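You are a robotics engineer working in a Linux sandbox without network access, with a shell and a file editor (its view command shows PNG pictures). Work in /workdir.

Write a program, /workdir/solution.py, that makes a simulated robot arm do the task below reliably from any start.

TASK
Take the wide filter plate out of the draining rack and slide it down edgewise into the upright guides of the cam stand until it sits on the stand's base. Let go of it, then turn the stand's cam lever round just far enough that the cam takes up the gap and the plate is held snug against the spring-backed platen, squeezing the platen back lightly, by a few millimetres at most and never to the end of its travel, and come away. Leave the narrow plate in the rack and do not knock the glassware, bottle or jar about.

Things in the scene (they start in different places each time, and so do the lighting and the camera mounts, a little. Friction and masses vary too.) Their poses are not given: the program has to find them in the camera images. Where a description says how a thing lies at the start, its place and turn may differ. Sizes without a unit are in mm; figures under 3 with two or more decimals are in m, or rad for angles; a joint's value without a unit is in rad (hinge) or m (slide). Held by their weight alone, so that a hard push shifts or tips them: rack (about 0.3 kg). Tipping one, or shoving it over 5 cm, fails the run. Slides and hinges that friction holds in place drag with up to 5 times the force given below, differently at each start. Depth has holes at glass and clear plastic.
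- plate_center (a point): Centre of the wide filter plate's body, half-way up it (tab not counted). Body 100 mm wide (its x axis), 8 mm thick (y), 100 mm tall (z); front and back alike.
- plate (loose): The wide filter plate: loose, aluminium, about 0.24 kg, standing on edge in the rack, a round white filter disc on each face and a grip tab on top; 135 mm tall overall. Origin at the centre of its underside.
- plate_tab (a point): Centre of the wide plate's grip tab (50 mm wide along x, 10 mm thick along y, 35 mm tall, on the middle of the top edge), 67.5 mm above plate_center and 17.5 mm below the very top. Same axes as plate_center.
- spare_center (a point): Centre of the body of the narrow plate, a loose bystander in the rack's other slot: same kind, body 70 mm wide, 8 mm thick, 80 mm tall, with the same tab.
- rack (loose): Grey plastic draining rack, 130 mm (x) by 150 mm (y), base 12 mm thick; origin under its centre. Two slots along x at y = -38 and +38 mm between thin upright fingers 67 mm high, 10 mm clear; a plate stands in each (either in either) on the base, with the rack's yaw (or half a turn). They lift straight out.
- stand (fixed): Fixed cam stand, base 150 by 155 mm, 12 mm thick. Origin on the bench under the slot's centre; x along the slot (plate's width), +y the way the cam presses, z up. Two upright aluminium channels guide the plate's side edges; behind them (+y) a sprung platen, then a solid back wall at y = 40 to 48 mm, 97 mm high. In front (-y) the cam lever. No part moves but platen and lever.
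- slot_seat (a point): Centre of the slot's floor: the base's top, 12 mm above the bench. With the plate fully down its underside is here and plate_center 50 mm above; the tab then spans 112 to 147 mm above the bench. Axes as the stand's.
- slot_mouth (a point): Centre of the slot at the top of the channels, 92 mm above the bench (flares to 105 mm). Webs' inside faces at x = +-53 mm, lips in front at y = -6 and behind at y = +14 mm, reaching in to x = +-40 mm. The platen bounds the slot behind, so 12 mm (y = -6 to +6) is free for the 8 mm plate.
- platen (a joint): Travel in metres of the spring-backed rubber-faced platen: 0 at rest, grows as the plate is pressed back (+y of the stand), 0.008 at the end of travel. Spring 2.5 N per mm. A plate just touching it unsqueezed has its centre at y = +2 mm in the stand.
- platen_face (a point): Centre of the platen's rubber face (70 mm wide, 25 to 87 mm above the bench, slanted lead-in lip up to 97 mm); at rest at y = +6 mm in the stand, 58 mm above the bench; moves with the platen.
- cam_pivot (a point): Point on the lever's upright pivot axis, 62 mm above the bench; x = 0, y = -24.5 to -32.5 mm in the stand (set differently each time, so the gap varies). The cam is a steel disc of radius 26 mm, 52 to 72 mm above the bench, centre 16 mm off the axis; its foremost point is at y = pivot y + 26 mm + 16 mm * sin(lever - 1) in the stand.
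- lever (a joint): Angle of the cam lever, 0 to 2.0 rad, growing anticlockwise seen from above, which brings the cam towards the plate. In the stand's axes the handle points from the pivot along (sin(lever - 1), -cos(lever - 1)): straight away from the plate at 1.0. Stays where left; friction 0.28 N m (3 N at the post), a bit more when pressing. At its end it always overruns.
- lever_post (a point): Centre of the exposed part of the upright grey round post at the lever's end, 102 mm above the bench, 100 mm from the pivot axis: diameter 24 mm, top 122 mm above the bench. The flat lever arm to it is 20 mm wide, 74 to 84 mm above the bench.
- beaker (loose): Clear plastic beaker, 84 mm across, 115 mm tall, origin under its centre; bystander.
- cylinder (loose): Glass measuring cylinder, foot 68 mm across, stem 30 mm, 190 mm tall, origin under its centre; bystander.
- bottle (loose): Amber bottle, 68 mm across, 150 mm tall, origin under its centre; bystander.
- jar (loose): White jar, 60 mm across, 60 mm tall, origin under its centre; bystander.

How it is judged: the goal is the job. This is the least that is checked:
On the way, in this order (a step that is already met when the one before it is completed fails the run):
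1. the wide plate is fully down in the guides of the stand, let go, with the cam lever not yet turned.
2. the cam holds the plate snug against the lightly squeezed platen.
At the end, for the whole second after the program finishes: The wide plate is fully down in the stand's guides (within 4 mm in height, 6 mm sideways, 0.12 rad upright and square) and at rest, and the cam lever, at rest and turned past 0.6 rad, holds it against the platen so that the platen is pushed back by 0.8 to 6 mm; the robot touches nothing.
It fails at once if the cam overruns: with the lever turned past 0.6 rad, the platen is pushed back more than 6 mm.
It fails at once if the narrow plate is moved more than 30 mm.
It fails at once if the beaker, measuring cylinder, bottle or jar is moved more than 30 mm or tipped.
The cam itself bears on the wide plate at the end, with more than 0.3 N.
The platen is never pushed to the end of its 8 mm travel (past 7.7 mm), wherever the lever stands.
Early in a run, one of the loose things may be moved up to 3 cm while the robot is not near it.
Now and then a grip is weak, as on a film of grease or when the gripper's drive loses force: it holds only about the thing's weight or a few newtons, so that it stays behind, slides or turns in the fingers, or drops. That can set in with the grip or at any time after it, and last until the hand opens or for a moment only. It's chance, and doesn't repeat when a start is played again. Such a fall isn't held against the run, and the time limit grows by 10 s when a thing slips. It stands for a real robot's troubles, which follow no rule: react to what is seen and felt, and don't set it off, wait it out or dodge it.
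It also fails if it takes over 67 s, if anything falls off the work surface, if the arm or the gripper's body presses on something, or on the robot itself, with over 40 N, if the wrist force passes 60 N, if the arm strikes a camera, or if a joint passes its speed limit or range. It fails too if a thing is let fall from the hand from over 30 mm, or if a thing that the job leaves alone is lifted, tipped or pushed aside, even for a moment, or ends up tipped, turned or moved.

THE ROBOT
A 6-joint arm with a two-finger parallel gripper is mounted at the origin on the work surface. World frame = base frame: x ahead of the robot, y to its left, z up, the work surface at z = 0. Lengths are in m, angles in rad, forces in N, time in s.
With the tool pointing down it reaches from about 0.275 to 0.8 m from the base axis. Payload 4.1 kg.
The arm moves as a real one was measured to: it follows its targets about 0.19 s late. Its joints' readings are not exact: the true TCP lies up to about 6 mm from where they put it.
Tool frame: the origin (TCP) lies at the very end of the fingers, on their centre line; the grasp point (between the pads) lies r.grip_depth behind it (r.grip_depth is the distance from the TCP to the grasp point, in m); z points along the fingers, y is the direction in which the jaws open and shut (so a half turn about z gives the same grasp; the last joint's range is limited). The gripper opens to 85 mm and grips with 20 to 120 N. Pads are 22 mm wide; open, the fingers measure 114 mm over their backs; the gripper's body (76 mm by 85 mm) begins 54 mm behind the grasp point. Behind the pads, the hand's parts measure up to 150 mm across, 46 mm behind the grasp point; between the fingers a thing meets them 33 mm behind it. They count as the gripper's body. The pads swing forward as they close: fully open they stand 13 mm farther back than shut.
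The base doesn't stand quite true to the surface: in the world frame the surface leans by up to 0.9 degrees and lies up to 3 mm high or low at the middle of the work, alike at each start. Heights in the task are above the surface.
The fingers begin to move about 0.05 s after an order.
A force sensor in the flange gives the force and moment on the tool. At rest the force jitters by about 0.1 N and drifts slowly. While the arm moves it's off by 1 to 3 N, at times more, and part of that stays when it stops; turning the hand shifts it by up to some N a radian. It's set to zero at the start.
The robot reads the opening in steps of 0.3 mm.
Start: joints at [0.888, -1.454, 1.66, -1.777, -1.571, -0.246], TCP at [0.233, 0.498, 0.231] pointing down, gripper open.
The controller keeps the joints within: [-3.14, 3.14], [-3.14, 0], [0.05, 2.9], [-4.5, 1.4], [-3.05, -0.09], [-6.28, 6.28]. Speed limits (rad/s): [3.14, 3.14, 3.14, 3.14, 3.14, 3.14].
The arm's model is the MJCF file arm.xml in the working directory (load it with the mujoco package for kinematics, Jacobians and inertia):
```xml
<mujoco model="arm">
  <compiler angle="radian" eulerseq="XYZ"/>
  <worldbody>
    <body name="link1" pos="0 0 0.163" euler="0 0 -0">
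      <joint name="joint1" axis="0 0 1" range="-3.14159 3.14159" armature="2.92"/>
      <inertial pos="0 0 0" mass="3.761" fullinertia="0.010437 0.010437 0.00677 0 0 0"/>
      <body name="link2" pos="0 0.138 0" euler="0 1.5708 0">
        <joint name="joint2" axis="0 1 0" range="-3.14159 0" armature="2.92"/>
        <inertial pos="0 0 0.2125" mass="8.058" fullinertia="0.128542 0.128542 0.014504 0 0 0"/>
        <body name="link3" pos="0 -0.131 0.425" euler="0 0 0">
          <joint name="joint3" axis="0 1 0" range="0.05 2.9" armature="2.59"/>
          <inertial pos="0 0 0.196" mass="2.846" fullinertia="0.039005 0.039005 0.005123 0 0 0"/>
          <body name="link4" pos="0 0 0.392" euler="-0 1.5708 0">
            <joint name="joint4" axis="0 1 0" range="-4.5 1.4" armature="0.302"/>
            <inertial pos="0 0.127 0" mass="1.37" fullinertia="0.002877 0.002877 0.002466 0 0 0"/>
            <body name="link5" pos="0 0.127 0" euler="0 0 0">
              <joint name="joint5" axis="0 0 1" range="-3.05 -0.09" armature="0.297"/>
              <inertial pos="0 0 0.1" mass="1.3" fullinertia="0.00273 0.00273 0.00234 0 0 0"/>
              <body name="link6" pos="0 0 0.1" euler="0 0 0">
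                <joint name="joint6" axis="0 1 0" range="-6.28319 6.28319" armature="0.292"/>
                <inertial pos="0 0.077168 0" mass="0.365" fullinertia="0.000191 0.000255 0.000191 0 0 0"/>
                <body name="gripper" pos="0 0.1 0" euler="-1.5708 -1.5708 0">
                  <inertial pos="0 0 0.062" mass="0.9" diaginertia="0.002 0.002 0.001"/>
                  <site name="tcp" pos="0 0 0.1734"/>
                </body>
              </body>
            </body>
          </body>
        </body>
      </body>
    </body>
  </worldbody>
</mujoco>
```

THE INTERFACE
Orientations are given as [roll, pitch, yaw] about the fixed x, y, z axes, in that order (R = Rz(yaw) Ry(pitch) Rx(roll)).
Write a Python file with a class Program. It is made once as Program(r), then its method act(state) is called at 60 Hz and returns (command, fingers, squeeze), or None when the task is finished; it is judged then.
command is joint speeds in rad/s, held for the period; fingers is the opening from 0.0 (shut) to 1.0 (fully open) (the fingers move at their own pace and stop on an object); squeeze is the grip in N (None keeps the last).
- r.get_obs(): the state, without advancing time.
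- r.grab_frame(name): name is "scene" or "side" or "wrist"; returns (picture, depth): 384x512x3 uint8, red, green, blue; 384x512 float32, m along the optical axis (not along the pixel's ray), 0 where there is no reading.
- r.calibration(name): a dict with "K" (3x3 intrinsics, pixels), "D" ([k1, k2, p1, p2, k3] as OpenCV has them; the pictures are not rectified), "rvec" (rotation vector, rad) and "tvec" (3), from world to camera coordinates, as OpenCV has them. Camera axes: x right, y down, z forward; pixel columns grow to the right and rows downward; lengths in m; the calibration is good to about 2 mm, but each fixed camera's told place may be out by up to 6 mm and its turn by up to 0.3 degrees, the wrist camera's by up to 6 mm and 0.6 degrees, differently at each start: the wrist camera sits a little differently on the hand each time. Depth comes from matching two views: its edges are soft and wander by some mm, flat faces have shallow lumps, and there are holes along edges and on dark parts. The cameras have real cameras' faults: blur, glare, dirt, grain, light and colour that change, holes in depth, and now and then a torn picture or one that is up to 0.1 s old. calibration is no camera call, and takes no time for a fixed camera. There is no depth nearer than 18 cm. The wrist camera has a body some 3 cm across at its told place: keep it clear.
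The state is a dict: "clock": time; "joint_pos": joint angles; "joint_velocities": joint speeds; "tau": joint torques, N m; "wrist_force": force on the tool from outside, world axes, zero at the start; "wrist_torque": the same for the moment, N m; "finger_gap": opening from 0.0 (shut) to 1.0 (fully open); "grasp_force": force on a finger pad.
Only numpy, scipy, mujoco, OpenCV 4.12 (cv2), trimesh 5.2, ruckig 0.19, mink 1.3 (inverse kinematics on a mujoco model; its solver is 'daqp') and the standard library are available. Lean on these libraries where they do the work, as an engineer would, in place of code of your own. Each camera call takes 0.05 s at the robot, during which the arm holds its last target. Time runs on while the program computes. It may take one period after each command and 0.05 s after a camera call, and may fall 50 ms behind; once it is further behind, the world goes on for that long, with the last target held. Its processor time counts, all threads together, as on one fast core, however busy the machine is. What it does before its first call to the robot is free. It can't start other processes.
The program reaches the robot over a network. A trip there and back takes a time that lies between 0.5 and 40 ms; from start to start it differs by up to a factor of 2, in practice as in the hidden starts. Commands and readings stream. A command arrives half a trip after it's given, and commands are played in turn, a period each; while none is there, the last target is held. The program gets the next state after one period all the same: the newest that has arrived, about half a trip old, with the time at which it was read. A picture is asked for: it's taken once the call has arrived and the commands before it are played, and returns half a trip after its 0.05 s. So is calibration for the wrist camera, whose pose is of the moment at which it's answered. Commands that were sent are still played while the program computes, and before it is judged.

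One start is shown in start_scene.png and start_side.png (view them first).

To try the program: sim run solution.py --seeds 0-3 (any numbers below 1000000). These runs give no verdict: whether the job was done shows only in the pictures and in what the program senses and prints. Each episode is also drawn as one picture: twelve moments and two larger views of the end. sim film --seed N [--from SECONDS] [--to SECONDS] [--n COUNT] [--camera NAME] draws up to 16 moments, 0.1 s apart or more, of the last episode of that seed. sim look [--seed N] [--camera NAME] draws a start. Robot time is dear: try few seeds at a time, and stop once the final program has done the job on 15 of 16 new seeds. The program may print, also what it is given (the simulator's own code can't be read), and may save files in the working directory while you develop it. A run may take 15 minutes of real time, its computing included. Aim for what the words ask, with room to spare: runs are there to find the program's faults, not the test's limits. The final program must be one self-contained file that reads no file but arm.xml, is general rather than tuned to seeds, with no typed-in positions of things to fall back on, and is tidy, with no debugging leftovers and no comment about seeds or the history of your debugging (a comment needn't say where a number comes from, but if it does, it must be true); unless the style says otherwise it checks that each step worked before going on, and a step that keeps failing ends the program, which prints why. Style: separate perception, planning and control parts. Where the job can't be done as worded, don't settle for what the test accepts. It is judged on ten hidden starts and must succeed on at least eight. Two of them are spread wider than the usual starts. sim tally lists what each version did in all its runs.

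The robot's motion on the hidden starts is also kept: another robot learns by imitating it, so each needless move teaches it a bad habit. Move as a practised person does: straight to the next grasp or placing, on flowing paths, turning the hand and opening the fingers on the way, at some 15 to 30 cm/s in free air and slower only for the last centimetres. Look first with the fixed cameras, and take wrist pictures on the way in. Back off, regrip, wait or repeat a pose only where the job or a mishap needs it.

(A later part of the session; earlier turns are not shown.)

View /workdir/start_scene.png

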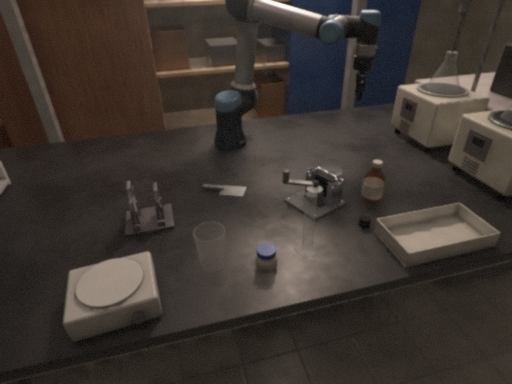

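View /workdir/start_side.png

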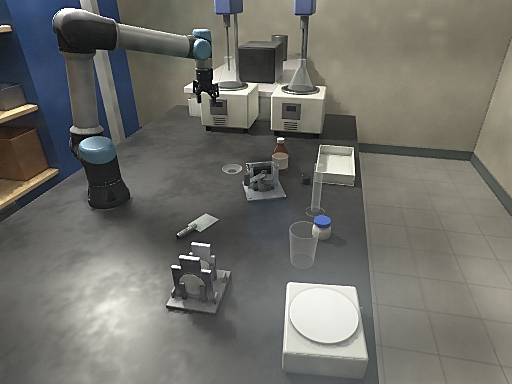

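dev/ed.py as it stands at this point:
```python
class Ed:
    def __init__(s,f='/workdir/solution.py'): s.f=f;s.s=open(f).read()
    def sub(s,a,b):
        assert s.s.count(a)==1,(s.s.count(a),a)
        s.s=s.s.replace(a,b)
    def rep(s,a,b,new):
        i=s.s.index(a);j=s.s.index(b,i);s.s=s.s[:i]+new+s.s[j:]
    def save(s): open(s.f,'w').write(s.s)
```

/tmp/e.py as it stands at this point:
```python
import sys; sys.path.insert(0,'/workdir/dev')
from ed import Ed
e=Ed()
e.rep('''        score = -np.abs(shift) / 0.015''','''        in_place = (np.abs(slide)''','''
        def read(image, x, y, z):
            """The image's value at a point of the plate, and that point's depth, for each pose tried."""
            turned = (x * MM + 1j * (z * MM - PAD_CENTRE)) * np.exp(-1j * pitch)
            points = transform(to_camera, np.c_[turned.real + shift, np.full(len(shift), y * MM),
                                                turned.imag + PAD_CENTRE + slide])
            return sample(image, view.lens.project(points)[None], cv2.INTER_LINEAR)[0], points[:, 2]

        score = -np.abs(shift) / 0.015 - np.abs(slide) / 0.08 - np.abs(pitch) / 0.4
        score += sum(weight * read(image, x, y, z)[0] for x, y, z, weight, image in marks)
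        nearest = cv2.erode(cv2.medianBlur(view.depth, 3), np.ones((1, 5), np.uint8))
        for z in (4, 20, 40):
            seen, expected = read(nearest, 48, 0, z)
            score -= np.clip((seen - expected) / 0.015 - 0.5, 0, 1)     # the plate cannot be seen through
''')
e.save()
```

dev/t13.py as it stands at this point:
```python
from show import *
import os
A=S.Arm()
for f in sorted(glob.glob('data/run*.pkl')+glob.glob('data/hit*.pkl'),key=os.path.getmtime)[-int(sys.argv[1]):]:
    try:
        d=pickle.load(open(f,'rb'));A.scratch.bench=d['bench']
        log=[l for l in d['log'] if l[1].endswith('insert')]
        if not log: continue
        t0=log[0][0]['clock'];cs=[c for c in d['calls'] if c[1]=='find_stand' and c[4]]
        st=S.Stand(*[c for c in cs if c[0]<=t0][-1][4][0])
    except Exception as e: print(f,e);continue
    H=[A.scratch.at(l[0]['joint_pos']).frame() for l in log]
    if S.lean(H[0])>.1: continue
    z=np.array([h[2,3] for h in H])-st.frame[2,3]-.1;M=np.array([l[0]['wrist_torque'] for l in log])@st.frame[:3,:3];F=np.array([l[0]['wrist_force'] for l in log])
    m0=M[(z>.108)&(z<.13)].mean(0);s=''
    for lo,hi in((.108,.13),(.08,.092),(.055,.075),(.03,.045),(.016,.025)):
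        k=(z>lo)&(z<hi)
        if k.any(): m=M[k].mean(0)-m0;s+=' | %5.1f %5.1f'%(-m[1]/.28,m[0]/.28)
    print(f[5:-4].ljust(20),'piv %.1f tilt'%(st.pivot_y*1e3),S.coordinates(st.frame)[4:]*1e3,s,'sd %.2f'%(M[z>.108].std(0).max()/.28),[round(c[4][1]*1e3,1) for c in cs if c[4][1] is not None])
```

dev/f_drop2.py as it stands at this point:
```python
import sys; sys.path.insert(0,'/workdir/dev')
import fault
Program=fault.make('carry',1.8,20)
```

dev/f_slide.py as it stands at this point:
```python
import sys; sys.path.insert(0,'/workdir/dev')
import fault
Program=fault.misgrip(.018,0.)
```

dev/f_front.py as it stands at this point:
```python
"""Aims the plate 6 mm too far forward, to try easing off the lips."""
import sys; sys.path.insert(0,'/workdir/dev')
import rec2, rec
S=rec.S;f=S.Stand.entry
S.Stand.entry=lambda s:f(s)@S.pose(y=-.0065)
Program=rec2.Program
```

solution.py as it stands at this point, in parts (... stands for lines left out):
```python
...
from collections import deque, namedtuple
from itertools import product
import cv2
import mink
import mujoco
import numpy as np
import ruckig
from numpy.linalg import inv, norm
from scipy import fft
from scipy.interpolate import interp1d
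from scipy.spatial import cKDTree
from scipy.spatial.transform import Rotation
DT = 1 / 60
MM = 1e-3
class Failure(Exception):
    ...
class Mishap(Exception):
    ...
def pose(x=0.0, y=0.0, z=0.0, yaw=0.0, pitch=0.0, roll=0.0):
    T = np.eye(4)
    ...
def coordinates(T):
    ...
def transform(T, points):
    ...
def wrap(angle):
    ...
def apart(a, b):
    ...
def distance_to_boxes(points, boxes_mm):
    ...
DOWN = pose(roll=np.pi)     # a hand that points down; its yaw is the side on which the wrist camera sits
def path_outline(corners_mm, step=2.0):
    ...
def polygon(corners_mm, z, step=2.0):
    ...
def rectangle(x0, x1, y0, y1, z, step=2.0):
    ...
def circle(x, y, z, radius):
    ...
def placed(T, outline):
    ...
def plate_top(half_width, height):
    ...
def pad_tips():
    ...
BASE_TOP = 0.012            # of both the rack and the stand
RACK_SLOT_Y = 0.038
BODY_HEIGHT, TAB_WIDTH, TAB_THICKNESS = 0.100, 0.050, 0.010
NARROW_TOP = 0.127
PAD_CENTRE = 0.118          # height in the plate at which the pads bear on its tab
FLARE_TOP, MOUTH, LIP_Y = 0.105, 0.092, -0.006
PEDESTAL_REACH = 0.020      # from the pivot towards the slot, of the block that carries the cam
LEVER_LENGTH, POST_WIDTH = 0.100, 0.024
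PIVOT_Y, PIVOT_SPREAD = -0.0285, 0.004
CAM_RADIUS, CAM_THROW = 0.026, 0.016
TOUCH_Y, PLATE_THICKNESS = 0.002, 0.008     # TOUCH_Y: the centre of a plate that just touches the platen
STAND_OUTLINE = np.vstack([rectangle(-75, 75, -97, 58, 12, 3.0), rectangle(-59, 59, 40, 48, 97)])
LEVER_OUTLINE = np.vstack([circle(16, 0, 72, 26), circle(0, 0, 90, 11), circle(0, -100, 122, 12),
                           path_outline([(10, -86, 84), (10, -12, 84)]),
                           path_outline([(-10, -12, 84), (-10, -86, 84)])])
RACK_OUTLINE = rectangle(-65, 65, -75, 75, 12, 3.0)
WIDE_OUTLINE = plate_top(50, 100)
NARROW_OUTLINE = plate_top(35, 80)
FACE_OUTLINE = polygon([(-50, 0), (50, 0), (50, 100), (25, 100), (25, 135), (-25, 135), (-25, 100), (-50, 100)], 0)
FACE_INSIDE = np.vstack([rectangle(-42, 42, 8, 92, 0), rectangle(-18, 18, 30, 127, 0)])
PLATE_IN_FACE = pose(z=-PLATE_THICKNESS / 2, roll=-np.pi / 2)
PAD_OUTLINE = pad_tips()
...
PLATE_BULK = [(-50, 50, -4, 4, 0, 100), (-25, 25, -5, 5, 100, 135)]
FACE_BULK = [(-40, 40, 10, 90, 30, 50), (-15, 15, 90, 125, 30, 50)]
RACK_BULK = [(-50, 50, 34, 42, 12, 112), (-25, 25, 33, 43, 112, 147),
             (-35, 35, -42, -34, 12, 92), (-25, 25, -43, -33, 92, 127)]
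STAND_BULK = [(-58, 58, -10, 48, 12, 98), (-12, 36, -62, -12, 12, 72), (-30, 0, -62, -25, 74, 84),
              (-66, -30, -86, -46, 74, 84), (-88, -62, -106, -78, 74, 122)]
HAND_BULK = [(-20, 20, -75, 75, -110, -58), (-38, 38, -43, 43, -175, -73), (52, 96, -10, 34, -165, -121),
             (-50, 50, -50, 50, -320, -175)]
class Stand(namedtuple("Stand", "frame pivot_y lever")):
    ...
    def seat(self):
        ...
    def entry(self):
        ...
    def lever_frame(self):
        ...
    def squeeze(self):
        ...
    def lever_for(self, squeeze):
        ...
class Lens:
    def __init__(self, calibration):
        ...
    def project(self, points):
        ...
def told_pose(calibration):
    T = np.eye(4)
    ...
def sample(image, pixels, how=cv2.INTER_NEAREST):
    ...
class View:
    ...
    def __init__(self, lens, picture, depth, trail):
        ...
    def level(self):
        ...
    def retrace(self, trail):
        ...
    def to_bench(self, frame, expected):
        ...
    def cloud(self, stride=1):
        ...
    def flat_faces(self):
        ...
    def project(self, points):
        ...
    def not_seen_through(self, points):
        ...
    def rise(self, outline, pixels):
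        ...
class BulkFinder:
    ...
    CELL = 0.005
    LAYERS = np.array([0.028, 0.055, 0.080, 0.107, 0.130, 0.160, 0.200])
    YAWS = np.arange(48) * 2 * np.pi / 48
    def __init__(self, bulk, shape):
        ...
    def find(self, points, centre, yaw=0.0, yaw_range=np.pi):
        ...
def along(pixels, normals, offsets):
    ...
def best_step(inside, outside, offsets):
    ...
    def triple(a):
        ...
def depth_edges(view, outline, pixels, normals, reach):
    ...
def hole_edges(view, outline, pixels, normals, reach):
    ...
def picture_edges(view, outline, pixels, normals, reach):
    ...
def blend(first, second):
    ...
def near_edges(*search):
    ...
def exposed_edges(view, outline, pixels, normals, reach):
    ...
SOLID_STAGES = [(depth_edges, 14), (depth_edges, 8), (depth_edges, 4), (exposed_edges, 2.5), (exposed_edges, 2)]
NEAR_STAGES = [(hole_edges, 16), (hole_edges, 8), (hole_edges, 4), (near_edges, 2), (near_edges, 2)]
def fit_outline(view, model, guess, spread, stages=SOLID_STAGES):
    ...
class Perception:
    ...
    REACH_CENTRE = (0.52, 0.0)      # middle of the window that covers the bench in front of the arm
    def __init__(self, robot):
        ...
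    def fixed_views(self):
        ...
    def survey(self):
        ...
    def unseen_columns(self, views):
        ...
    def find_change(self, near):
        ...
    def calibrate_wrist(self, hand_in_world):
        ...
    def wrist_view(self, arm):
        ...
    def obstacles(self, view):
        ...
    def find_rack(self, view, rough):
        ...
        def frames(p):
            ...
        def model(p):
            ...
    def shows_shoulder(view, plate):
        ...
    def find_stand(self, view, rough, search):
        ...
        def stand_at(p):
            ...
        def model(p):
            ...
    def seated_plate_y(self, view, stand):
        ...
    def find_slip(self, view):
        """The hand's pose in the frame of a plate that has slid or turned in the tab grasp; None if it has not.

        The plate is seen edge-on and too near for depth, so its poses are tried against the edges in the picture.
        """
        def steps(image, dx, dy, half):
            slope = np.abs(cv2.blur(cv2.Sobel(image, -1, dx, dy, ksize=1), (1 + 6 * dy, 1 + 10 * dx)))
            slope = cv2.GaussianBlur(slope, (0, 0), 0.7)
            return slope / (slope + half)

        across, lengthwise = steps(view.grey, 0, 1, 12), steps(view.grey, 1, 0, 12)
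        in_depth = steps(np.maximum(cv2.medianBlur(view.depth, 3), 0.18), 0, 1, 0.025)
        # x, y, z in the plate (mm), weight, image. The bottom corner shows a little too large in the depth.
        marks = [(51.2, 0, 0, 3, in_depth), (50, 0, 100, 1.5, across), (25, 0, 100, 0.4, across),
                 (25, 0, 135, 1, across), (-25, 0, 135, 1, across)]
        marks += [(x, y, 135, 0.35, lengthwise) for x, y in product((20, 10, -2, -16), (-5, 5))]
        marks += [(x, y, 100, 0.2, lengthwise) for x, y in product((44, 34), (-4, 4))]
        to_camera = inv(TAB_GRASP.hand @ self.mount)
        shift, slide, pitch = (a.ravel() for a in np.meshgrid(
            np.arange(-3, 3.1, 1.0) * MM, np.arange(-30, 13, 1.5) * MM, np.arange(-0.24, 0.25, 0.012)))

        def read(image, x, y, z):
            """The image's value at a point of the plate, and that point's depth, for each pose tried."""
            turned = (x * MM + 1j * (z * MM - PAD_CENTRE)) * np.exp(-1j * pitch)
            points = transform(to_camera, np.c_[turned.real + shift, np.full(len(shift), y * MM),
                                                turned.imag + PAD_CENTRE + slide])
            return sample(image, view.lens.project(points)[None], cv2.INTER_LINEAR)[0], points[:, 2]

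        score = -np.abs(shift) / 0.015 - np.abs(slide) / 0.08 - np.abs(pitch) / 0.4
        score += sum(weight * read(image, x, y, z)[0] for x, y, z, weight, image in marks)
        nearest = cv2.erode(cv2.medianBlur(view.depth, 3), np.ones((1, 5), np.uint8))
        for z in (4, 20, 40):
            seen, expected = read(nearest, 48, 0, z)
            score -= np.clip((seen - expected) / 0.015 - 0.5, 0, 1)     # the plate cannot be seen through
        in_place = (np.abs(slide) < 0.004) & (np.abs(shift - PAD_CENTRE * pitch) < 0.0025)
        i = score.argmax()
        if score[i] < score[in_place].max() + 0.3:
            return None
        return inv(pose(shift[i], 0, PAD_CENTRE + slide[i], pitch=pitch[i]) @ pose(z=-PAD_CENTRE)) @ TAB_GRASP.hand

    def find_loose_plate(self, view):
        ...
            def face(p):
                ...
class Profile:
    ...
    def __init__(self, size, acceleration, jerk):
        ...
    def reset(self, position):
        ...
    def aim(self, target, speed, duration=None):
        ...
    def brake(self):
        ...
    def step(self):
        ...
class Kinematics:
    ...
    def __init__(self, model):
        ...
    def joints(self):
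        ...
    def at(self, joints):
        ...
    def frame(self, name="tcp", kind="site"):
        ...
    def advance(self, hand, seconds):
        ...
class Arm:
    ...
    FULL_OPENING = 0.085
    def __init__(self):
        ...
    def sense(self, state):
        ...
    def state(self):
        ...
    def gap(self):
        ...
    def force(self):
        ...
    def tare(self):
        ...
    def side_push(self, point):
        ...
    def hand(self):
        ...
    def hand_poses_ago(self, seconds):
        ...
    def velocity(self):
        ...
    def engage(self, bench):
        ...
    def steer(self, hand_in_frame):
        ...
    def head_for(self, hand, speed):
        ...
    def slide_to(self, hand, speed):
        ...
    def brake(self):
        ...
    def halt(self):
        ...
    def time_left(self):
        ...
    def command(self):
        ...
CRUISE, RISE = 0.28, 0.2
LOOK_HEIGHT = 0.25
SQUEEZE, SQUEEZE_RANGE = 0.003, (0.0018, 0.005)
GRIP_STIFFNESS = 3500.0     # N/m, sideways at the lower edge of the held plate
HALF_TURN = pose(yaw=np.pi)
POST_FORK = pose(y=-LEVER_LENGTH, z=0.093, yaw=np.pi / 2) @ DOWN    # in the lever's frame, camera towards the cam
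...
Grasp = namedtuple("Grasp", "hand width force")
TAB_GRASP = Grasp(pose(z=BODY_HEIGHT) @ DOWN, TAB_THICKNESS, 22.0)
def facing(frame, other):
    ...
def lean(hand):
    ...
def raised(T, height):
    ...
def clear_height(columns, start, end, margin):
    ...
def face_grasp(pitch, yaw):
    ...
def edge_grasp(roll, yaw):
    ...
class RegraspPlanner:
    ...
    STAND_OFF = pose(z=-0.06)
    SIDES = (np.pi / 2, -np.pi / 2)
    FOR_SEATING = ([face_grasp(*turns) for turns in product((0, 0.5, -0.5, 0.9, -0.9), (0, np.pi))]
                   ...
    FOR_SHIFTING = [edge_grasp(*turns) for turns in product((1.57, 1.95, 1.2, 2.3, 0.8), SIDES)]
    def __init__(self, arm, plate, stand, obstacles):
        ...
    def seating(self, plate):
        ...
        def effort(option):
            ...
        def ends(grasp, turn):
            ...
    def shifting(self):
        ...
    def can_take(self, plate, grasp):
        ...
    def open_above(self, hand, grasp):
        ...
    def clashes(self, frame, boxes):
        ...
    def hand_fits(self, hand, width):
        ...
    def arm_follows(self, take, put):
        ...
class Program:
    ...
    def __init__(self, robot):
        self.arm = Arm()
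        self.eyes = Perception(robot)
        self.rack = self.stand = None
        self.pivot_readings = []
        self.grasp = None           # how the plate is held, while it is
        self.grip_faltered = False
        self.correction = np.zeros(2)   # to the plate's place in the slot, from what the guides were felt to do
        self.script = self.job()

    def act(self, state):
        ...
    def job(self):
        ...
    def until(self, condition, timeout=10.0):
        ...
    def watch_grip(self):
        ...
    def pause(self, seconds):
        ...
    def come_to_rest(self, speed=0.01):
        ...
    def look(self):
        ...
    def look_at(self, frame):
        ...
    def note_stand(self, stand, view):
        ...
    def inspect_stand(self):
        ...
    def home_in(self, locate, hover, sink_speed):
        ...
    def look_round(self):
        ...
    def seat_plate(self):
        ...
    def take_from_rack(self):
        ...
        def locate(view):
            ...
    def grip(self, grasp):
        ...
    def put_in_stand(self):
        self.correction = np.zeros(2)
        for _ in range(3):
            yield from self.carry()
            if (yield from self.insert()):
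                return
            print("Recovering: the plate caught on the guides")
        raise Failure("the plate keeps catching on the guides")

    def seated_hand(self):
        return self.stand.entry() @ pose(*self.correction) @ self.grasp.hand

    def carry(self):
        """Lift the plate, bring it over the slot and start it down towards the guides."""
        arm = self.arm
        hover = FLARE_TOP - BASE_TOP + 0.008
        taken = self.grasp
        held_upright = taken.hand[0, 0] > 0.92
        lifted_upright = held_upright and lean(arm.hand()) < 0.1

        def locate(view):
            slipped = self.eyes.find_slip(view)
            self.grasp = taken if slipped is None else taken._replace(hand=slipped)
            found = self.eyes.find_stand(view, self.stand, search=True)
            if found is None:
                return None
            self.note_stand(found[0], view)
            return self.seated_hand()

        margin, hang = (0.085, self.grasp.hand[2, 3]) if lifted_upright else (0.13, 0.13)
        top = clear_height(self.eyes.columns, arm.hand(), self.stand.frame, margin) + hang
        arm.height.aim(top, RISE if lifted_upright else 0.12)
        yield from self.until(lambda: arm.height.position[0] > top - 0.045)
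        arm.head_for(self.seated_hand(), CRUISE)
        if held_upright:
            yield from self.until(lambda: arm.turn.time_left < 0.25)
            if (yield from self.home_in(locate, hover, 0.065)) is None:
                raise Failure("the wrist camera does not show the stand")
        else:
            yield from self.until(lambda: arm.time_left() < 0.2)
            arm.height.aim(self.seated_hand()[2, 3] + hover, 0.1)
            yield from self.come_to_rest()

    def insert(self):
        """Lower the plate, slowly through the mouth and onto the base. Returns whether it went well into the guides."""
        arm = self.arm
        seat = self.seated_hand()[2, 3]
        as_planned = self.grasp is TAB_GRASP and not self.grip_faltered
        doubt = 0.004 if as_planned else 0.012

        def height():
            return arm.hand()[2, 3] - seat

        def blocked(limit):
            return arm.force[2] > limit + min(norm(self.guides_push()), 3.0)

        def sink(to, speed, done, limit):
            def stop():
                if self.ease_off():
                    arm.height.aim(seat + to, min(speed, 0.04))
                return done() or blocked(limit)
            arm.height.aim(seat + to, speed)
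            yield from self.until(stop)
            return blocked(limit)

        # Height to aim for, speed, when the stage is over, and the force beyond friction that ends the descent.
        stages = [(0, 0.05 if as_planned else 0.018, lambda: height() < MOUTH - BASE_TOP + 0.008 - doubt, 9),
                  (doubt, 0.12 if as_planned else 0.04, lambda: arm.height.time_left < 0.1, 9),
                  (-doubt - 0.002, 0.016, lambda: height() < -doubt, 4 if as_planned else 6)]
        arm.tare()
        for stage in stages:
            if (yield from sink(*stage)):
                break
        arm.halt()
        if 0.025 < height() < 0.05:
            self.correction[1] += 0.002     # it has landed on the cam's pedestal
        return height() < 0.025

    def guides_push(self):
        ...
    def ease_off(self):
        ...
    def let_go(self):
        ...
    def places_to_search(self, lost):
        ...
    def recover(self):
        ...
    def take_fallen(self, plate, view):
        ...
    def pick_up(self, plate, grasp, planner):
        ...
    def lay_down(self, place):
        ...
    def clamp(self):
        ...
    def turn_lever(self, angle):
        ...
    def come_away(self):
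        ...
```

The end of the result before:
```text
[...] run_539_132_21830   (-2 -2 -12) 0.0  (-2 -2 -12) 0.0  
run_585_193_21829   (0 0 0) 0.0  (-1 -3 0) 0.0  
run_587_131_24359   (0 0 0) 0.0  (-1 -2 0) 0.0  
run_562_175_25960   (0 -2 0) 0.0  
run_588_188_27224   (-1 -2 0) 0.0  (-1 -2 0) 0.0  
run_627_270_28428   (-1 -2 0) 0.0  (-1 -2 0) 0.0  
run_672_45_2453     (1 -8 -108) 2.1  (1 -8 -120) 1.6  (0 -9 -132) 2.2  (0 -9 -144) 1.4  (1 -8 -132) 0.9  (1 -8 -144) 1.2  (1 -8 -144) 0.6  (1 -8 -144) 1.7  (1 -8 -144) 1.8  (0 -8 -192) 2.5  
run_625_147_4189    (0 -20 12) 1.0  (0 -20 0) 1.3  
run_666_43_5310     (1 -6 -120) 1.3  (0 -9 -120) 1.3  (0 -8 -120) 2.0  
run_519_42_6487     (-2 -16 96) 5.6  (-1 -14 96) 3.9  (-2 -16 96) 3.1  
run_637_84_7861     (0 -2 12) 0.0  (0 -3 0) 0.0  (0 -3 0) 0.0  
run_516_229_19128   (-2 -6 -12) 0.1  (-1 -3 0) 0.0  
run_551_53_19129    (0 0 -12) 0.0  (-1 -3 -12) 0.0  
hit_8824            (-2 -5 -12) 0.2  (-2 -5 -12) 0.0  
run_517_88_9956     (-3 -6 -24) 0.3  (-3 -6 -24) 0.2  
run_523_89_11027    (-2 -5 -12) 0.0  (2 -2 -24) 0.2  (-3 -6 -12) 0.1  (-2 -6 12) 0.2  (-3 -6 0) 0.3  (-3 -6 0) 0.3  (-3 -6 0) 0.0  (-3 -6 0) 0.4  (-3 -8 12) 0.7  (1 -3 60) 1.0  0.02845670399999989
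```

```bash
cd /workdir && cat > /tmp/e.py <<'E'
import sys; sys.path.insert(0,'/workdir/dev')
from ed import Ed
e=Ed()
e.sub('in_place = (np.abs(slide) < 0.004) &','in_place = (-0.005 < slide) & (slide < 0.004) &')
e.sub('score[in_place].max() + 0.3','score[in_place].max() + 0.5')
e.sub('''        self.correction = np.zeros(2)
        for _ in range(3):
            yield from self.carry()
''','''        taken, self.correction = self.grasp, np.zeros(2)
        for _ in range(4):
            yield from self.carry(taken)
''')
e.sub('''    def carry(self):
        """Lift the plate, bring it over the slot and start it down towards the guides."""
''','''    def carry(self, taken):
        """Lift the plate, see if it is still held as it was `taken`, and start it down towards the guides."""
''')
e.sub('''        taken = self.grasp
        held_upright''','''        held_upright''')
e.sub('doubt = 0.004 if as_planned else 0.012','doubt = 0.007 if as_planned else 0.012')
e.sub('''        stages = [(0, 0.05 if''','''        stages = [(0, 0.075, lambda: arm.height.position[0] - seat < FLARE_TOP - BASE_TOP + doubt + 0.003, 9),
                  (0, 0.05 if''')
e.save()
E
python /tmp/e.py; sim run dev/f_front.py --seeds 113 2>&1 | grep -v drawn; python dev/t13.py 1
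```

```text
seed 113: ran (19.3 s, 0.71 s of it while the program computed)
  peaks (forces smoothed over 0.04 s; joint_speed as a share of its limit): {'wrist_N': 16.86, 'joint_speed': 0.45}
  printed:
    Done: the plate is clamped, the platen pushed back by about 3.0 mm.
    run_517_88_12515 0.0:look_round 0.8:take_from_rack/home_in 4.5:take_from_rack 5.4:take_from_rack/grip 5.8:carry 7.6:carry/home_in 8.6:insert 12.0:let_go 12.9:turn_lever 16.2:come_away
1 run
run_517_88_12515     piv -24.1 tilt [-9.5 -0.6]  |  -0.0   0.0 |   0.0   5.8 |  -0.0  -0.1 |  -0.0  -0.3 |  -0.0  -0.3 sd 0.08 [np.float64(1.4), np.float64(4.6)]
```

```bash
cd /workdir && sim run dev/f_drop2.py --seeds 19 2>&1 | grep -v drawn; sim run dev/f_slide.py --seeds 17 2>&1 | grep -v drawn; awk 'length>120{print NR}' solution.py; sed -n '/def find_slip/,/def find_loose_plate/p;/def put_in_stand/,/def let_go/p' solution.py
```

```text
seed 19: ran (22.64 s, 0.37 s of it while the program computed)
  peaks (forces smoothed over 0.04 s; joint_speed as a share of its limit): {'wrist_N': 16.13, 'joint_speed': 0.39}
  printed:
    Recovering: the plate has slipped out of the fingers
    fault at 7.4833 [ 0.378 -0.291  0.25 ]
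    Done: the plate is clamped, the platen pushed back by about 3.3 mm.
    run_480_252_13755 0.0:look_round 0.5:take_from_rack/home_in 4.4:take_from_rack 5.3:take_from_rack/grip 5.6:carry 6.2:recover 6.9:recover/look_at 7.2:recover/take_from_rack/home_in 7.4:recover/take_from_rack 8.7:recover/take_from_rack/grip 9.0:carry 11.7:carry/home_in 12.8:insert 15.2:let_go 16.1:turn_lever 19.5:come_away
1 run
seed 17: ran (22.05 s, 0.57 s of it while the program computed)
  peaks (forces smoothed over 0.04 s; joint_speed as a share of its limit): {'wrist_N': 15.05, 'joint_speed': 0.45}
  printed:
    Done: the plate is clamped, the platen pushed back by about 2.9 mm.
    run_623_146_14944 0.0:look_round 0.5:take_from_rack/home_in 4.6:take_from_rack 5.6:take_from_rack/grip 5.9:carry 8.5:carry/home_in 9.7:insert 14.5:let_go 15.2:turn_lever 18.8:come_away
1 run
    def find_slip(self, view):
        """The hand's pose in the frame of a plate that has slid or turned in the tab grasp; None if it has not.

        The plate is seen edge-on and too near for depth, so its poses are tried against the edges in the picture.
        """
        def steps(image, dx, dy, half):
            slope = np.abs(cv2.blur(cv2.Sobel(image, -1, dx, dy, ksize=1), (1 + 6 * dy, 1 + 10 * dx)))
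            slope = cv2.GaussianBlur(slope, (0, 0), 0.7)
            return slope / (slope + half)

        across, lengthwise = steps(view.grey, 0, 1, 12), steps(view.grey, 1, 0, 12)
        in_depth = steps(np.maximum(cv2.medianBlur(view.depth, 3), 0.18), 0, 1, 0.025)
        # x, y, z in the plate (mm), weight, image. The bottom corner shows a little too large in the depth.
        marks = [(51.2, 0, 0, 3, in_depth), (50, 0, 100, 1.5, across), (25, 0, 100, 0.4, across),
                 (25, 0, 135, 1, across), (-25, 0, 135, 1, across)]
        marks += [(x, y, 135, 0.35, lengthwise) for x, y in product((20, 10, -2, -16), (-5, 5))]
        marks += [(x, y, 100, 0.2, lengthwise) for x, y in product((44, 34), (-4, 4))]
        to_camera = inv(TAB_GRASP.hand @ self.mount)
        shift, slide, pitch = (a.ravel() for a in np.meshgrid(
            np.arange(-3, 3.1, 1.0) * MM, np.arange(-30, 13, 1.5) * MM, np.arange(-0.24, 0.25, 0.012)))

        def read(image, x, y, z):
            """The image's value at a point of the plate, and that point's depth, for each pose tried."""
            turned = (x * MM + 1j * (z * MM - PAD_CENTRE)) * np.exp(-1j * pitch)
            points = transform(to_camera, np.c_[turned.real + shift, np.full(len(shift), y * MM),
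                                                turned.imag + PAD_CENTRE + slide])
            return sample(image, view.lens.project(points)[None], cv2.INTER_LINEAR)[0], points[:, 2]

        score = -np.abs(shift) / 0.015 - np.abs(slide) / 0.08 - np.abs(pitch) / 0.4
        score += sum(weight * read(image, x, y, z)[0] for x, y, z, weight, image in marks)
        nearest = cv2.erode(cv2.medianBlur(view.depth, 3), np.ones((1, 5), np.uint8))
        for z in (4, 20, 40):
            seen, expected = read(nearest, 48, 0, z)
            score -= np.clip((seen - expected) / 0.015 - 0.5, 0, 1)     # the plate cannot be seen through
        in_place = (-0.005 < slide) & (slide < 0.004) & (np.abs(shift - PAD_CENTRE * pitch) < 0.0025)
        i = score.argmax()
        if score[i] < score[in_place].max() + 0.5:
            return None
        return inv(pose(shift[i], 0, PAD_CENTRE + slide[i], pitch=pitch[i]) @ pose(z=-PAD_CENTRE)) @ TAB_GRASP.hand

    def find_loose_plate(self, view):
    def put_in_stand(self):
        taken, self.correction = self.grasp, np.zeros(2)
        for _ in range(4):
            yield from self.carry(taken)
            if (yield from self.insert()):
                return
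            print("Recovering: the plate caught on the guides")
        raise Failure("the plate keeps catching on the guides")

    def seated_hand(self):
        return self.stand.entry() @ pose(*self.correction) @ self.grasp.hand

    def carry(self, taken):
        """Lift the plate, see if it is still held as it was `taken`, and start it down towards the guides."""
        arm = self.arm
        hover = FLARE_TOP - BASE_TOP + 0.008
        held_upright = taken.hand[0, 0] > 0.92
        lifted_upright = held_upright and lean(arm.hand()) < 0.1

        def locate(view):
            slipped = self.eyes.find_slip(view)
            self.grasp = taken if slipped is None else taken._replace(hand=slipped)
            found = self.eyes.find_stand(view, self.stand, search=True)
            if found is None:
                return None
            self.note_stand(found[0], view)
            return self.seated_hand()

        margin, hang = (0.085, self.grasp.hand[2, 3]) if lifted_upright else (0.13, 0.13)
        top = clear_height(self.eyes.columns, arm.hand(), self.stand.frame, margin) + hang
        arm.height.aim(top, RISE if lifted_upright else 0.12)
        yield from self.until(lambda: arm.height.position[0] > top - 0.045)
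        arm.head_for(self.seated_hand(), CRUISE)
        if held_upright:
            yield from self.until(lambda: arm.turn.time_left < 0.25)
            if (yield from self.home_in(locate, hover, 0.065)) is None:
                raise Failure("the wrist camera does not show the stand")
        else:
            yield from self.until(lambda: arm.time_left() < 0.2)
            arm.height.aim(self.seated_hand()[2, 3] + hover, 0.1)
            yield from self.come_to_rest()

    def insert(self):
        """Lower the plate, slowly through the mouth and onto the base. Returns whether it went well into the guides."""
        arm = self.arm
        seat = self.seated_hand()[2, 3]
        as_planned = self.grasp is TAB_GRASP and not self.grip_faltered
        doubt = 0.007 if as_planned else 0.012

        def height():
            return arm.hand()[2, 3] - seat

        def blocked(limit):
            return arm.force[2] > limit + min(norm(self.guides_push()), 3.0)

        def sink(to, speed, done, limit):
            def stop():
                if self.ease_off():
                    arm.height.aim(seat + to, min(speed, 0.04))
                return done() or blocked(limit)
            arm.height.aim(seat + to, speed)
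            yield from self.until(stop)
            return blocked(limit)

        # Height to aim for, speed, when the stage is over, and the force beyond friction that ends the descent.
        stages = [(0, 0.075, lambda: arm.height.position[0] - seat < FLARE_TOP - BASE_TOP + doubt + 0.003, 9),
                  (0, 0.05 if as_planned else 0.018, lambda: height() < MOUTH - BASE_TOP + 0.008 - doubt, 9),
                  (doubt, 0.12 if as_planned else 0.04, lambda: arm.height.time_left < 0.1, 9),
                  (-doubt - 0.002, 0.016, lambda: height() < -doubt, 4 if as_planned else 6)]
        arm.tare()
        for stage in stages:
            if (yield from sink(*stage)):
                break
        arm.halt()
        if 0.025 < height() < 0.05:
            self.correction[1] += 0.002     # it has landed on the cam's pedestal
        return height() < 0.025

    def guides_push(self):
        """The level force on the plate's lower edge, in the stand's axes."""
        return self.arm.side_push((self.arm.hand() @ inv(self.grasp.hand))[:3, 3]) @ self.stand.frame[:2, :2]

    def ease_off(self):
        """Move clear of a guide that pushes on the plate; returns whether one does. The platen may be leant on."""
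        hand, push = self.arm.hand(), self.guides_push()
        uncertainty = 1.5 * lean(hand) + 0.2 * abs(self.arm.force[2])
        pushed = np.abs(push) > np.where(push > 0, (1.0, 1.0), (1.0, 2.5)) + uncertainty
        if pushed.any():
            behind = (hand - self.seated_hand())[:2, 3] @ self.stand.frame[:2, :2]
            room = np.where(push > 0, (0.002, 0.003), (-0.002, 0))
            self.correction += pushed * (behind + push / GRIP_STIFFNESS + room)
            self.arm.head_for(self.seated_hand(), 0.03)
        return pushed.any()

    def let_go(self):
```

```bash
cd /workdir && cat > /tmp/e.py <<'E'
import sys; sys.path.insert(0,'/workdir/dev')
from ed import Ed
e=Ed()
e.sub('''                if self.ease_off():
''','''                if self.ease_off() or self.grip_faltered:
''')
e.sub('''        """Move clear of a guide that pushes on the plate; returns whether one does. The platen may be leant on."""
        hand, push = self.arm.hand(), self.guides_push()
        uncertainty = 1.5 * lean(hand) + 0.2 * abs(self.arm.force[2])
        pushed = np.abs(push) > np.where(push > 0, (1.0, 1.0), (1.0, 2.5)) + uncertainty
''','''        """Move clear of a guide that pushes on the plate; returns whether one does."""
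        hand, push = self.arm.hand(), self.guides_push()
        uncertainty = 1.5 * lean(hand) + 0.2 * abs(self.arm.force[2])
        # The sprung platen, which pushes along -y, may be leant on and is given no room.
        pushed = np.abs(push) > np.where(push > 0, (1.0, 1.0), (1.0, 2.5)) + uncertainty
''')
e.save()
E
python /tmp/e.py; sim run dev/f_drop2.py --seeds 19 2>&1 | grep -v drawn
```

```text
seed 19: ran (38.95 s, 0.44 s of it while the program computed)
  peaks (forces smoothed over 0.04 s; joint_speed as a share of its limit): {'wrist_N': 23.8, 'joint_speed': 0.5}
  printed:
    fault at 7.3583 [ 0.408 -0.129  0.26 ]
    Recovering: the plate has slipped out of the fingers
    Done: the plate is clamped, the platen pushed back by about 3.3 mm.
    run_480_252_16224 0.0:look_round 0.4:take_from_rack/home_in 4.3:take_from_rack 5.2:take_from_rack/grip 5.6:carry 7.9:recover 8.5:recover/look_at 10.3:recover/inspect_stand/look_at 12.3:recover/take_fallen/pick_up 19.3:recover/take_fallen/pick_up/grip 19.5:carry 24.6:insert 28.8:let_go 29.0:let_go/inspect_stand/look_at 31.5:turn_lever 35.8:come_away
1 run
```

```bash
cd /workdir && cp solution.py dev/v4_solution.py; sim run solution.py --seeds 200-207 2>&1 | grep -v drawn
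```

```text
seed 200: ran (19.71 s, 0.23 s of it while the program computed)
  peaks (forces smoothed over 0.04 s; joint_speed as a share of its limit): {'wrist_N': 15.41, 'joint_speed': 0.42}
  printed:
    Done: the plate is clamped, the platen pushed back by about 3.1 mm.
seed 201: ran (19.06 s, 0.2 s of it while the program computed)
  peaks (forces smoothed over 0.04 s; joint_speed as a share of its limit): {'wrist_N': 13.64, 'joint_speed': 0.43}
  printed:
    Done: the plate is clamped, the platen pushed back by about 2.7 mm.
seed 202: ran (18.68 s, 0.14 s of it while the program computed)
  peaks (forces smoothed over 0.04 s; joint_speed as a share of its limit): {'wrist_N': 17.75, 'joint_speed': 0.49}
  printed:
    Done: the plate is clamped, the platen pushed back by about 3.2 mm.
seed 203: ran (17.82 s, 0.29 s of it while the program computed)
  peaks (forces smoothed over 0.04 s; joint_speed as a share of its limit): {'wrist_N': 11.65, 'joint_speed': 0.42}
  printed:
    Done: the plate is clamped, the platen pushed back by about 2.9 mm.
seed 204: ran (19.36 s, 0.45 s of it while the program computed)
  peaks (forces smoothed over 0.04 s; joint_speed as a share of its limit): {'wrist_N': 13.99, 'joint_speed': 0.46}
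  printed:
    Done: the plate is clamped, the platen pushed back by about 3.1 mm.
seed 205: ran (19.62 s, 0.45 s of it while the program computed)
  peaks (forces smoothed over 0.04 s; joint_speed as a share of its limit): {'wrist_N': 15.6, 'joint_speed': 0.46}
  printed:
    Done: the plate is clamped, the platen pushed back by about 2.9 mm.
seed 206: ran (18.31 s, 0.15 s of it while the program computed)
  peaks (forces smoothed over 0.04 s; joint_speed as a share of its limit): {'wrist_N': 11.47, 'joint_speed': 0.46}
  printed:
    Done: the plate is clamped, the platen pushed back by about 3.0 mm.
seed 207: ran (18.62 s, 0.18 s of it while the program computed)
  peaks (forces smoothed over 0.04 s; joint_speed as a share of its limit): {'wrist_N': 12.55, 'joint_speed': 0.41}
  printed:
    Done: the plate is clamped, the platen pushed back by about 3.3 mm.
8 run
```

```bash
cd /workdir && sim run solution.py --seeds 208-215 2>&1 | grep -v drawn; sim tally | tail -7; python - <<'E'
import cv2,glob,os,numpy as np
ims=[]
for s in range(200,216):
    f=max(glob.glob(f'pics/film_*_{s}.png'),key=os.path.getmtime);im=cv2.imread(f)
    a=cv2.resize(im[675+60:675+260,200:400],(240,240),interpolation=cv2.INTER_CUBIC);b=cv2.resize(im[675+130:675+400,730:1000],(240,240),interpolation=cv2.INTER_AREA)
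    c=np.hstack([a,b]);cv2.putText(c,str(s),(4,16),0,.55,(0,255,255),2);ims.append(c)
cv2.imwrite('pics/ends.png',np.vstack([np.hstack(ims[i:i+4]) for i in range(0,16,4)]))
E
```

View /workdir/pics/ends.png

```text
seed 208: ran (18.27 s, 0.38 s of it while the program computed)
  peaks (forces smoothed over 0.04 s; joint_speed as a share of its limit): {'wrist_N': 15.44, 'joint_speed': 0.49}
  printed:
    Done: the plate is clamped, the platen pushed back by about 2.8 mm.
seed 209: ran (21.62 s, 0.22 s of it while the program computed)
  peaks (forces smoothed over 0.04 s; joint_speed as a share of its limit): {'wrist_N': 16.48, 'joint_speed': 0.46}
  printed:
    Recovering: the plate has slipped out of the fingers
    Done: the plate is clamped, the platen pushed back by about 3.3 mm.
seed 210: ran (19.58 s, 0.17 s of it while the program computed)
  peaks (forces smoothed over 0.04 s; joint_speed as a share of its limit): {'wrist_N': 20.65, 'joint_speed': 0.48}
  printed:
    Done: the plate is clamped, the platen pushed back by about 3.4 mm.
seed 211: ran (17.48 s, 0.28 s of it while the program computed)
  peaks (forces smoothed over 0.04 s; joint_speed as a share of its limit): {'wrist_N': 13.12, 'joint_speed': 0.42}
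  printed:
    Done: the plate is clamped, the platen pushed back by about 3.0 mm.
seed 212: ran (18.2 s, 0.3 s of it while the program computed)
  peaks (forces smoothed over 0.04 s; joint_speed as a share of its limit): {'wrist_N': 12.95, 'joint_speed': 0.45}
  printed:
    Done: the plate is clamped, the platen pushed back by about 2.8 mm.
seed 213: ran (18.41 s, 0.2 s of it while the program computed)
  peaks (forces smoothed over 0.04 s; joint_speed as a share of its limit): {'wrist_N': 11.49, 'joint_speed': 0.48}
  printed:
    Done: the plate is clamped, the platen pushed back by about 3.2 mm.
seed 214: ran (18.31 s, 0.12 s of it while the program computed)
  peaks (forces smoothed over 0.04 s; joint_speed as a share of its limit): {'wrist_N': 21.14, 'joint_speed': 0.52}
  printed:
    Done: the plate is clamped, the platen pushed back by about 3.2 mm.
seed 215: ran (19.39 s, 0.19 s of it while the program computed)
  peaks (forces smoothed over 0.04 s; joint_speed as a share of its limit): {'wrist_N': 19.42, 'joint_speed': 0.43}
  printed:
    Done: the plate is clamped, the platen pushed back by about 2.9 mm.
8 run
version 13, dev/f_turn2.py: 1 runs, on seeds 18; peak wrist force 15 N, highest fall 0 mm, largest shift of a thing to be left alone 0 mm
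version 14, dev/f_drop2.py: 10 runs, on seeds 19-21; peak wrist force 40 N, highest fall 129 mm, largest shift of a thing to be left alone 6 mm
version 15, dev/rec.py: 2 runs, on seeds 30-31; peak wrist force 20 N, highest fall 0 mm, largest shift of a thing to be left alone 6 mm
version 16, solution.py: 16 runs, on seeds 100-115; peak wrist force 61 N, highest fall 0 mm, largest shift of a thing to be left alone 4 mm
version 17, dev/rec2.py: 2 runs, on seeds 113; peak wrist force 60 N, highest fall 0 mm, largest shift of a thing to be left alone 2 mm
version 18, dev/f_front.py: 2 runs, on seeds 113; peak wrist force 21 N, highest fall 0 mm, largest shift of a thing to be left alone 0 mm
version 19, solution.py as it stands: 16 runs, on seeds 200-215; peak wrist force 21 N, highest fall 0 mm, largest shift of a thing to be left alone 3 mm
```

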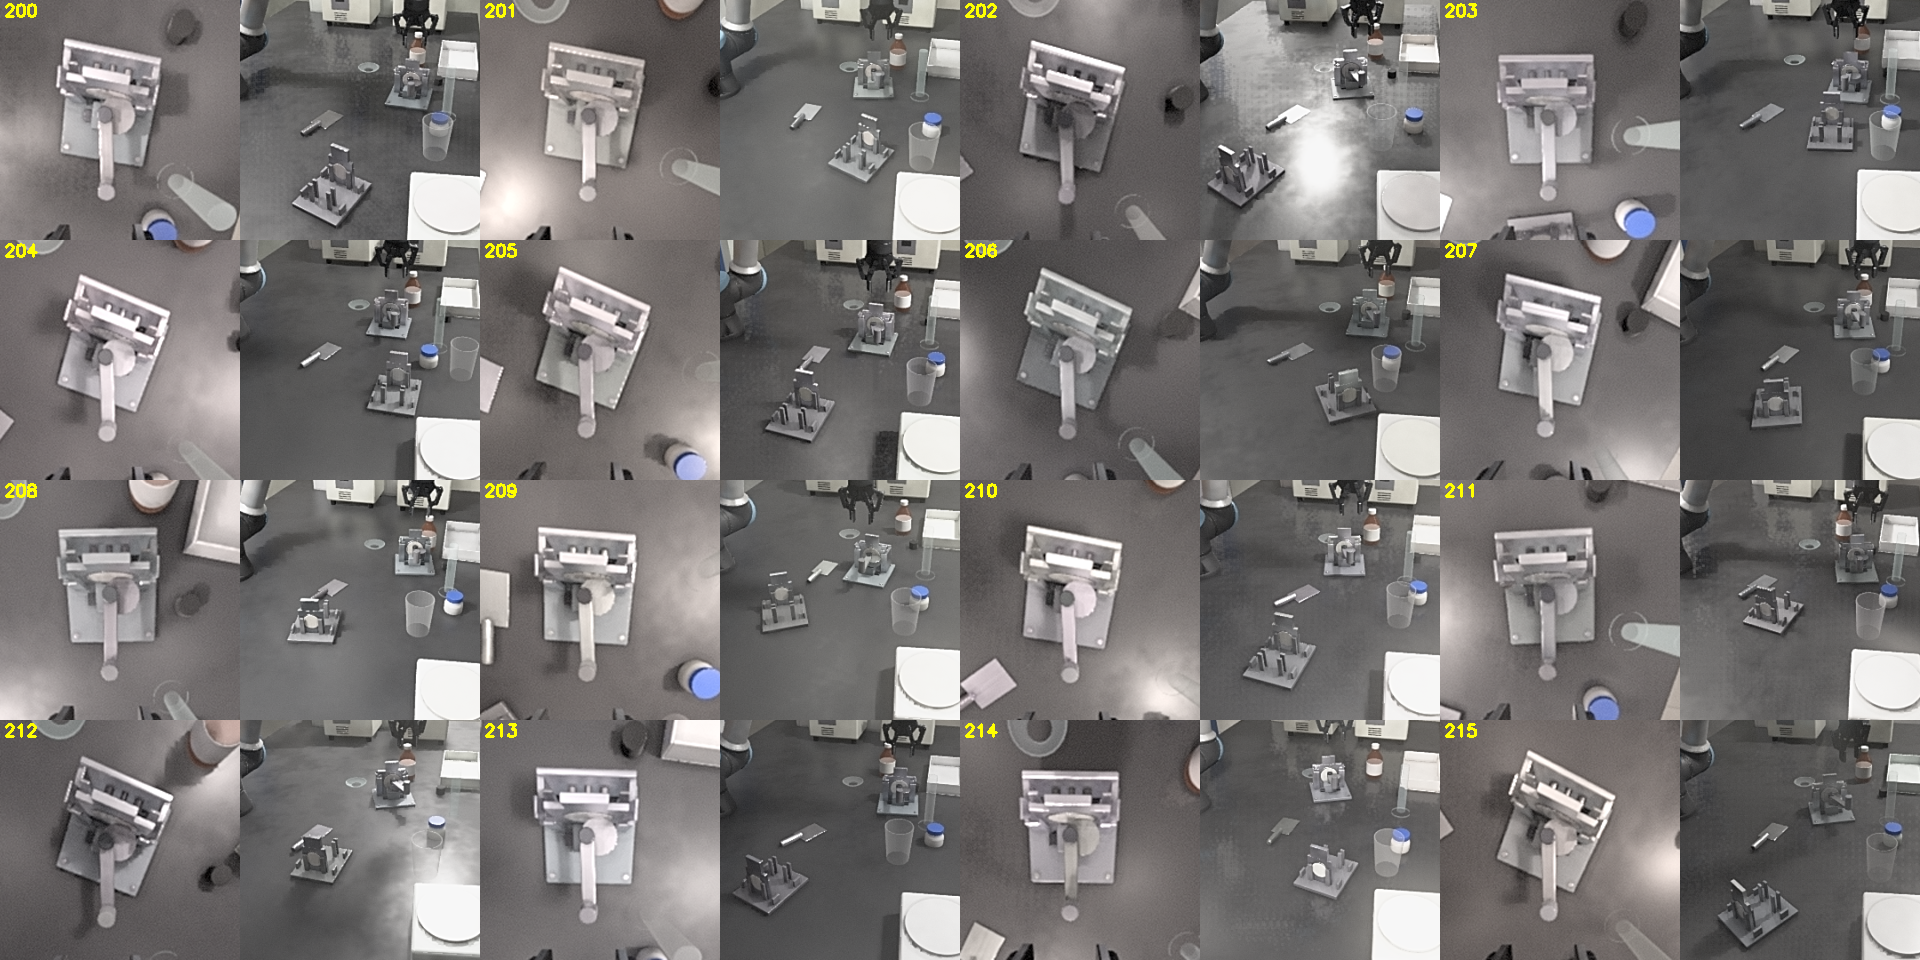

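```bash
cd /workdir && cmp solution.py dev/v4_solution.py && grep -n -i "print(\|open(\|seed\|debug\|todo\|from_xml\|^import\|^from" solution.py; sim tally | head -14
```

```text
9:from collections import deque, namedtuple
10:from itertools import product
12:import cv2
13:import mink
14:import mujoco
15:import numpy as np
16:import ruckig
17:from numpy.linalg import inv, norm
18:from scipy import fft
19:from scipy.interpolate import interp1d
20:from scipy.spatial import cKDTree
21:from scipy.spatial.transform import Rotation
702:        model = mujoco.MjModel.from_xml_path("arm.xml")
964:            print("Stopped:", failure)
1064:                print("Recovering:", mishap)
1114:            print("Recovering: the plate caught on the guides")
1333:                print(f"Done: the plate is clamped, the platen pushed back by about {squeeze / MM:.1f} mm.")
1335:            print(f"Recovering: the platen is pushed back by {squeeze / MM:.1f} mm")
versions 1-7: 26 runs
version 8, dev/f_drop.py: 1 runs, on seeds 12; peak wrist force 5 N, highest fall 90 mm, largest shift of a thing to be left alone 0 mm
version 9, dev/f_mouth.py: 1 runs, on seeds 13; peak wrist force 15 N, highest fall 59 mm, largest shift of a thing to be left alone 0 mm
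version 10, dev/f_drop.py: 4 runs, on seeds 14-16; peak wrist force 20 N, highest fall 107 mm, largest shift of a thing to be left alone 7 mm
version 11, dev/f_slide.py: 3 runs, on seeds 17; peak wrist force 64 N, highest fall 0 mm, largest shift of a thing to be left alone 0 mm
version 12, dev/f_turn.py: 2 runs, on seeds 0; peak wrist force 60 N, highest fall 0 mm, largest shift of a thing to be left alone 0 mm
version 13, dev/f_turn2.py: 1 runs, on seeds 18; peak wrist force 15 N, highest fall 0 mm, largest shift of a thing to be left alone 0 mm
version 14, dev/f_drop2.py: 10 runs, on seeds 19-21; peak wrist force 40 N, highest fall 129 mm, largest shift of a thing to be left alone 6 mm
version 15, dev/rec.py: 2 runs, on seeds 30-31; peak wrist force 20 N, highest fall 0 mm, largest shift of a thing to be left alone 6 mm
version 16, solution.py: 16 runs, on seeds 100-115; peak wrist force 61 N, highest fall 0 mm, largest shift of a thing to be left alone 4 mm
version 17, dev/rec2.py: 2 runs, on seeds 113; peak wrist force 60 N, highest fall 0 mm, largest shift of a thing to be left alone 2 mm
version 18, dev/f_front.py: 2 runs, on seeds 113; peak wrist force 21 N, highest fall 0 mm, largest shift of a thing to be left alone 0 mm
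version 19, solution.py as it stands: 16 runs, on seeds 200-215; peak wrist force 21 N, highest fall 0 mm, largest shift of a thing to be left alone 3 mm
```

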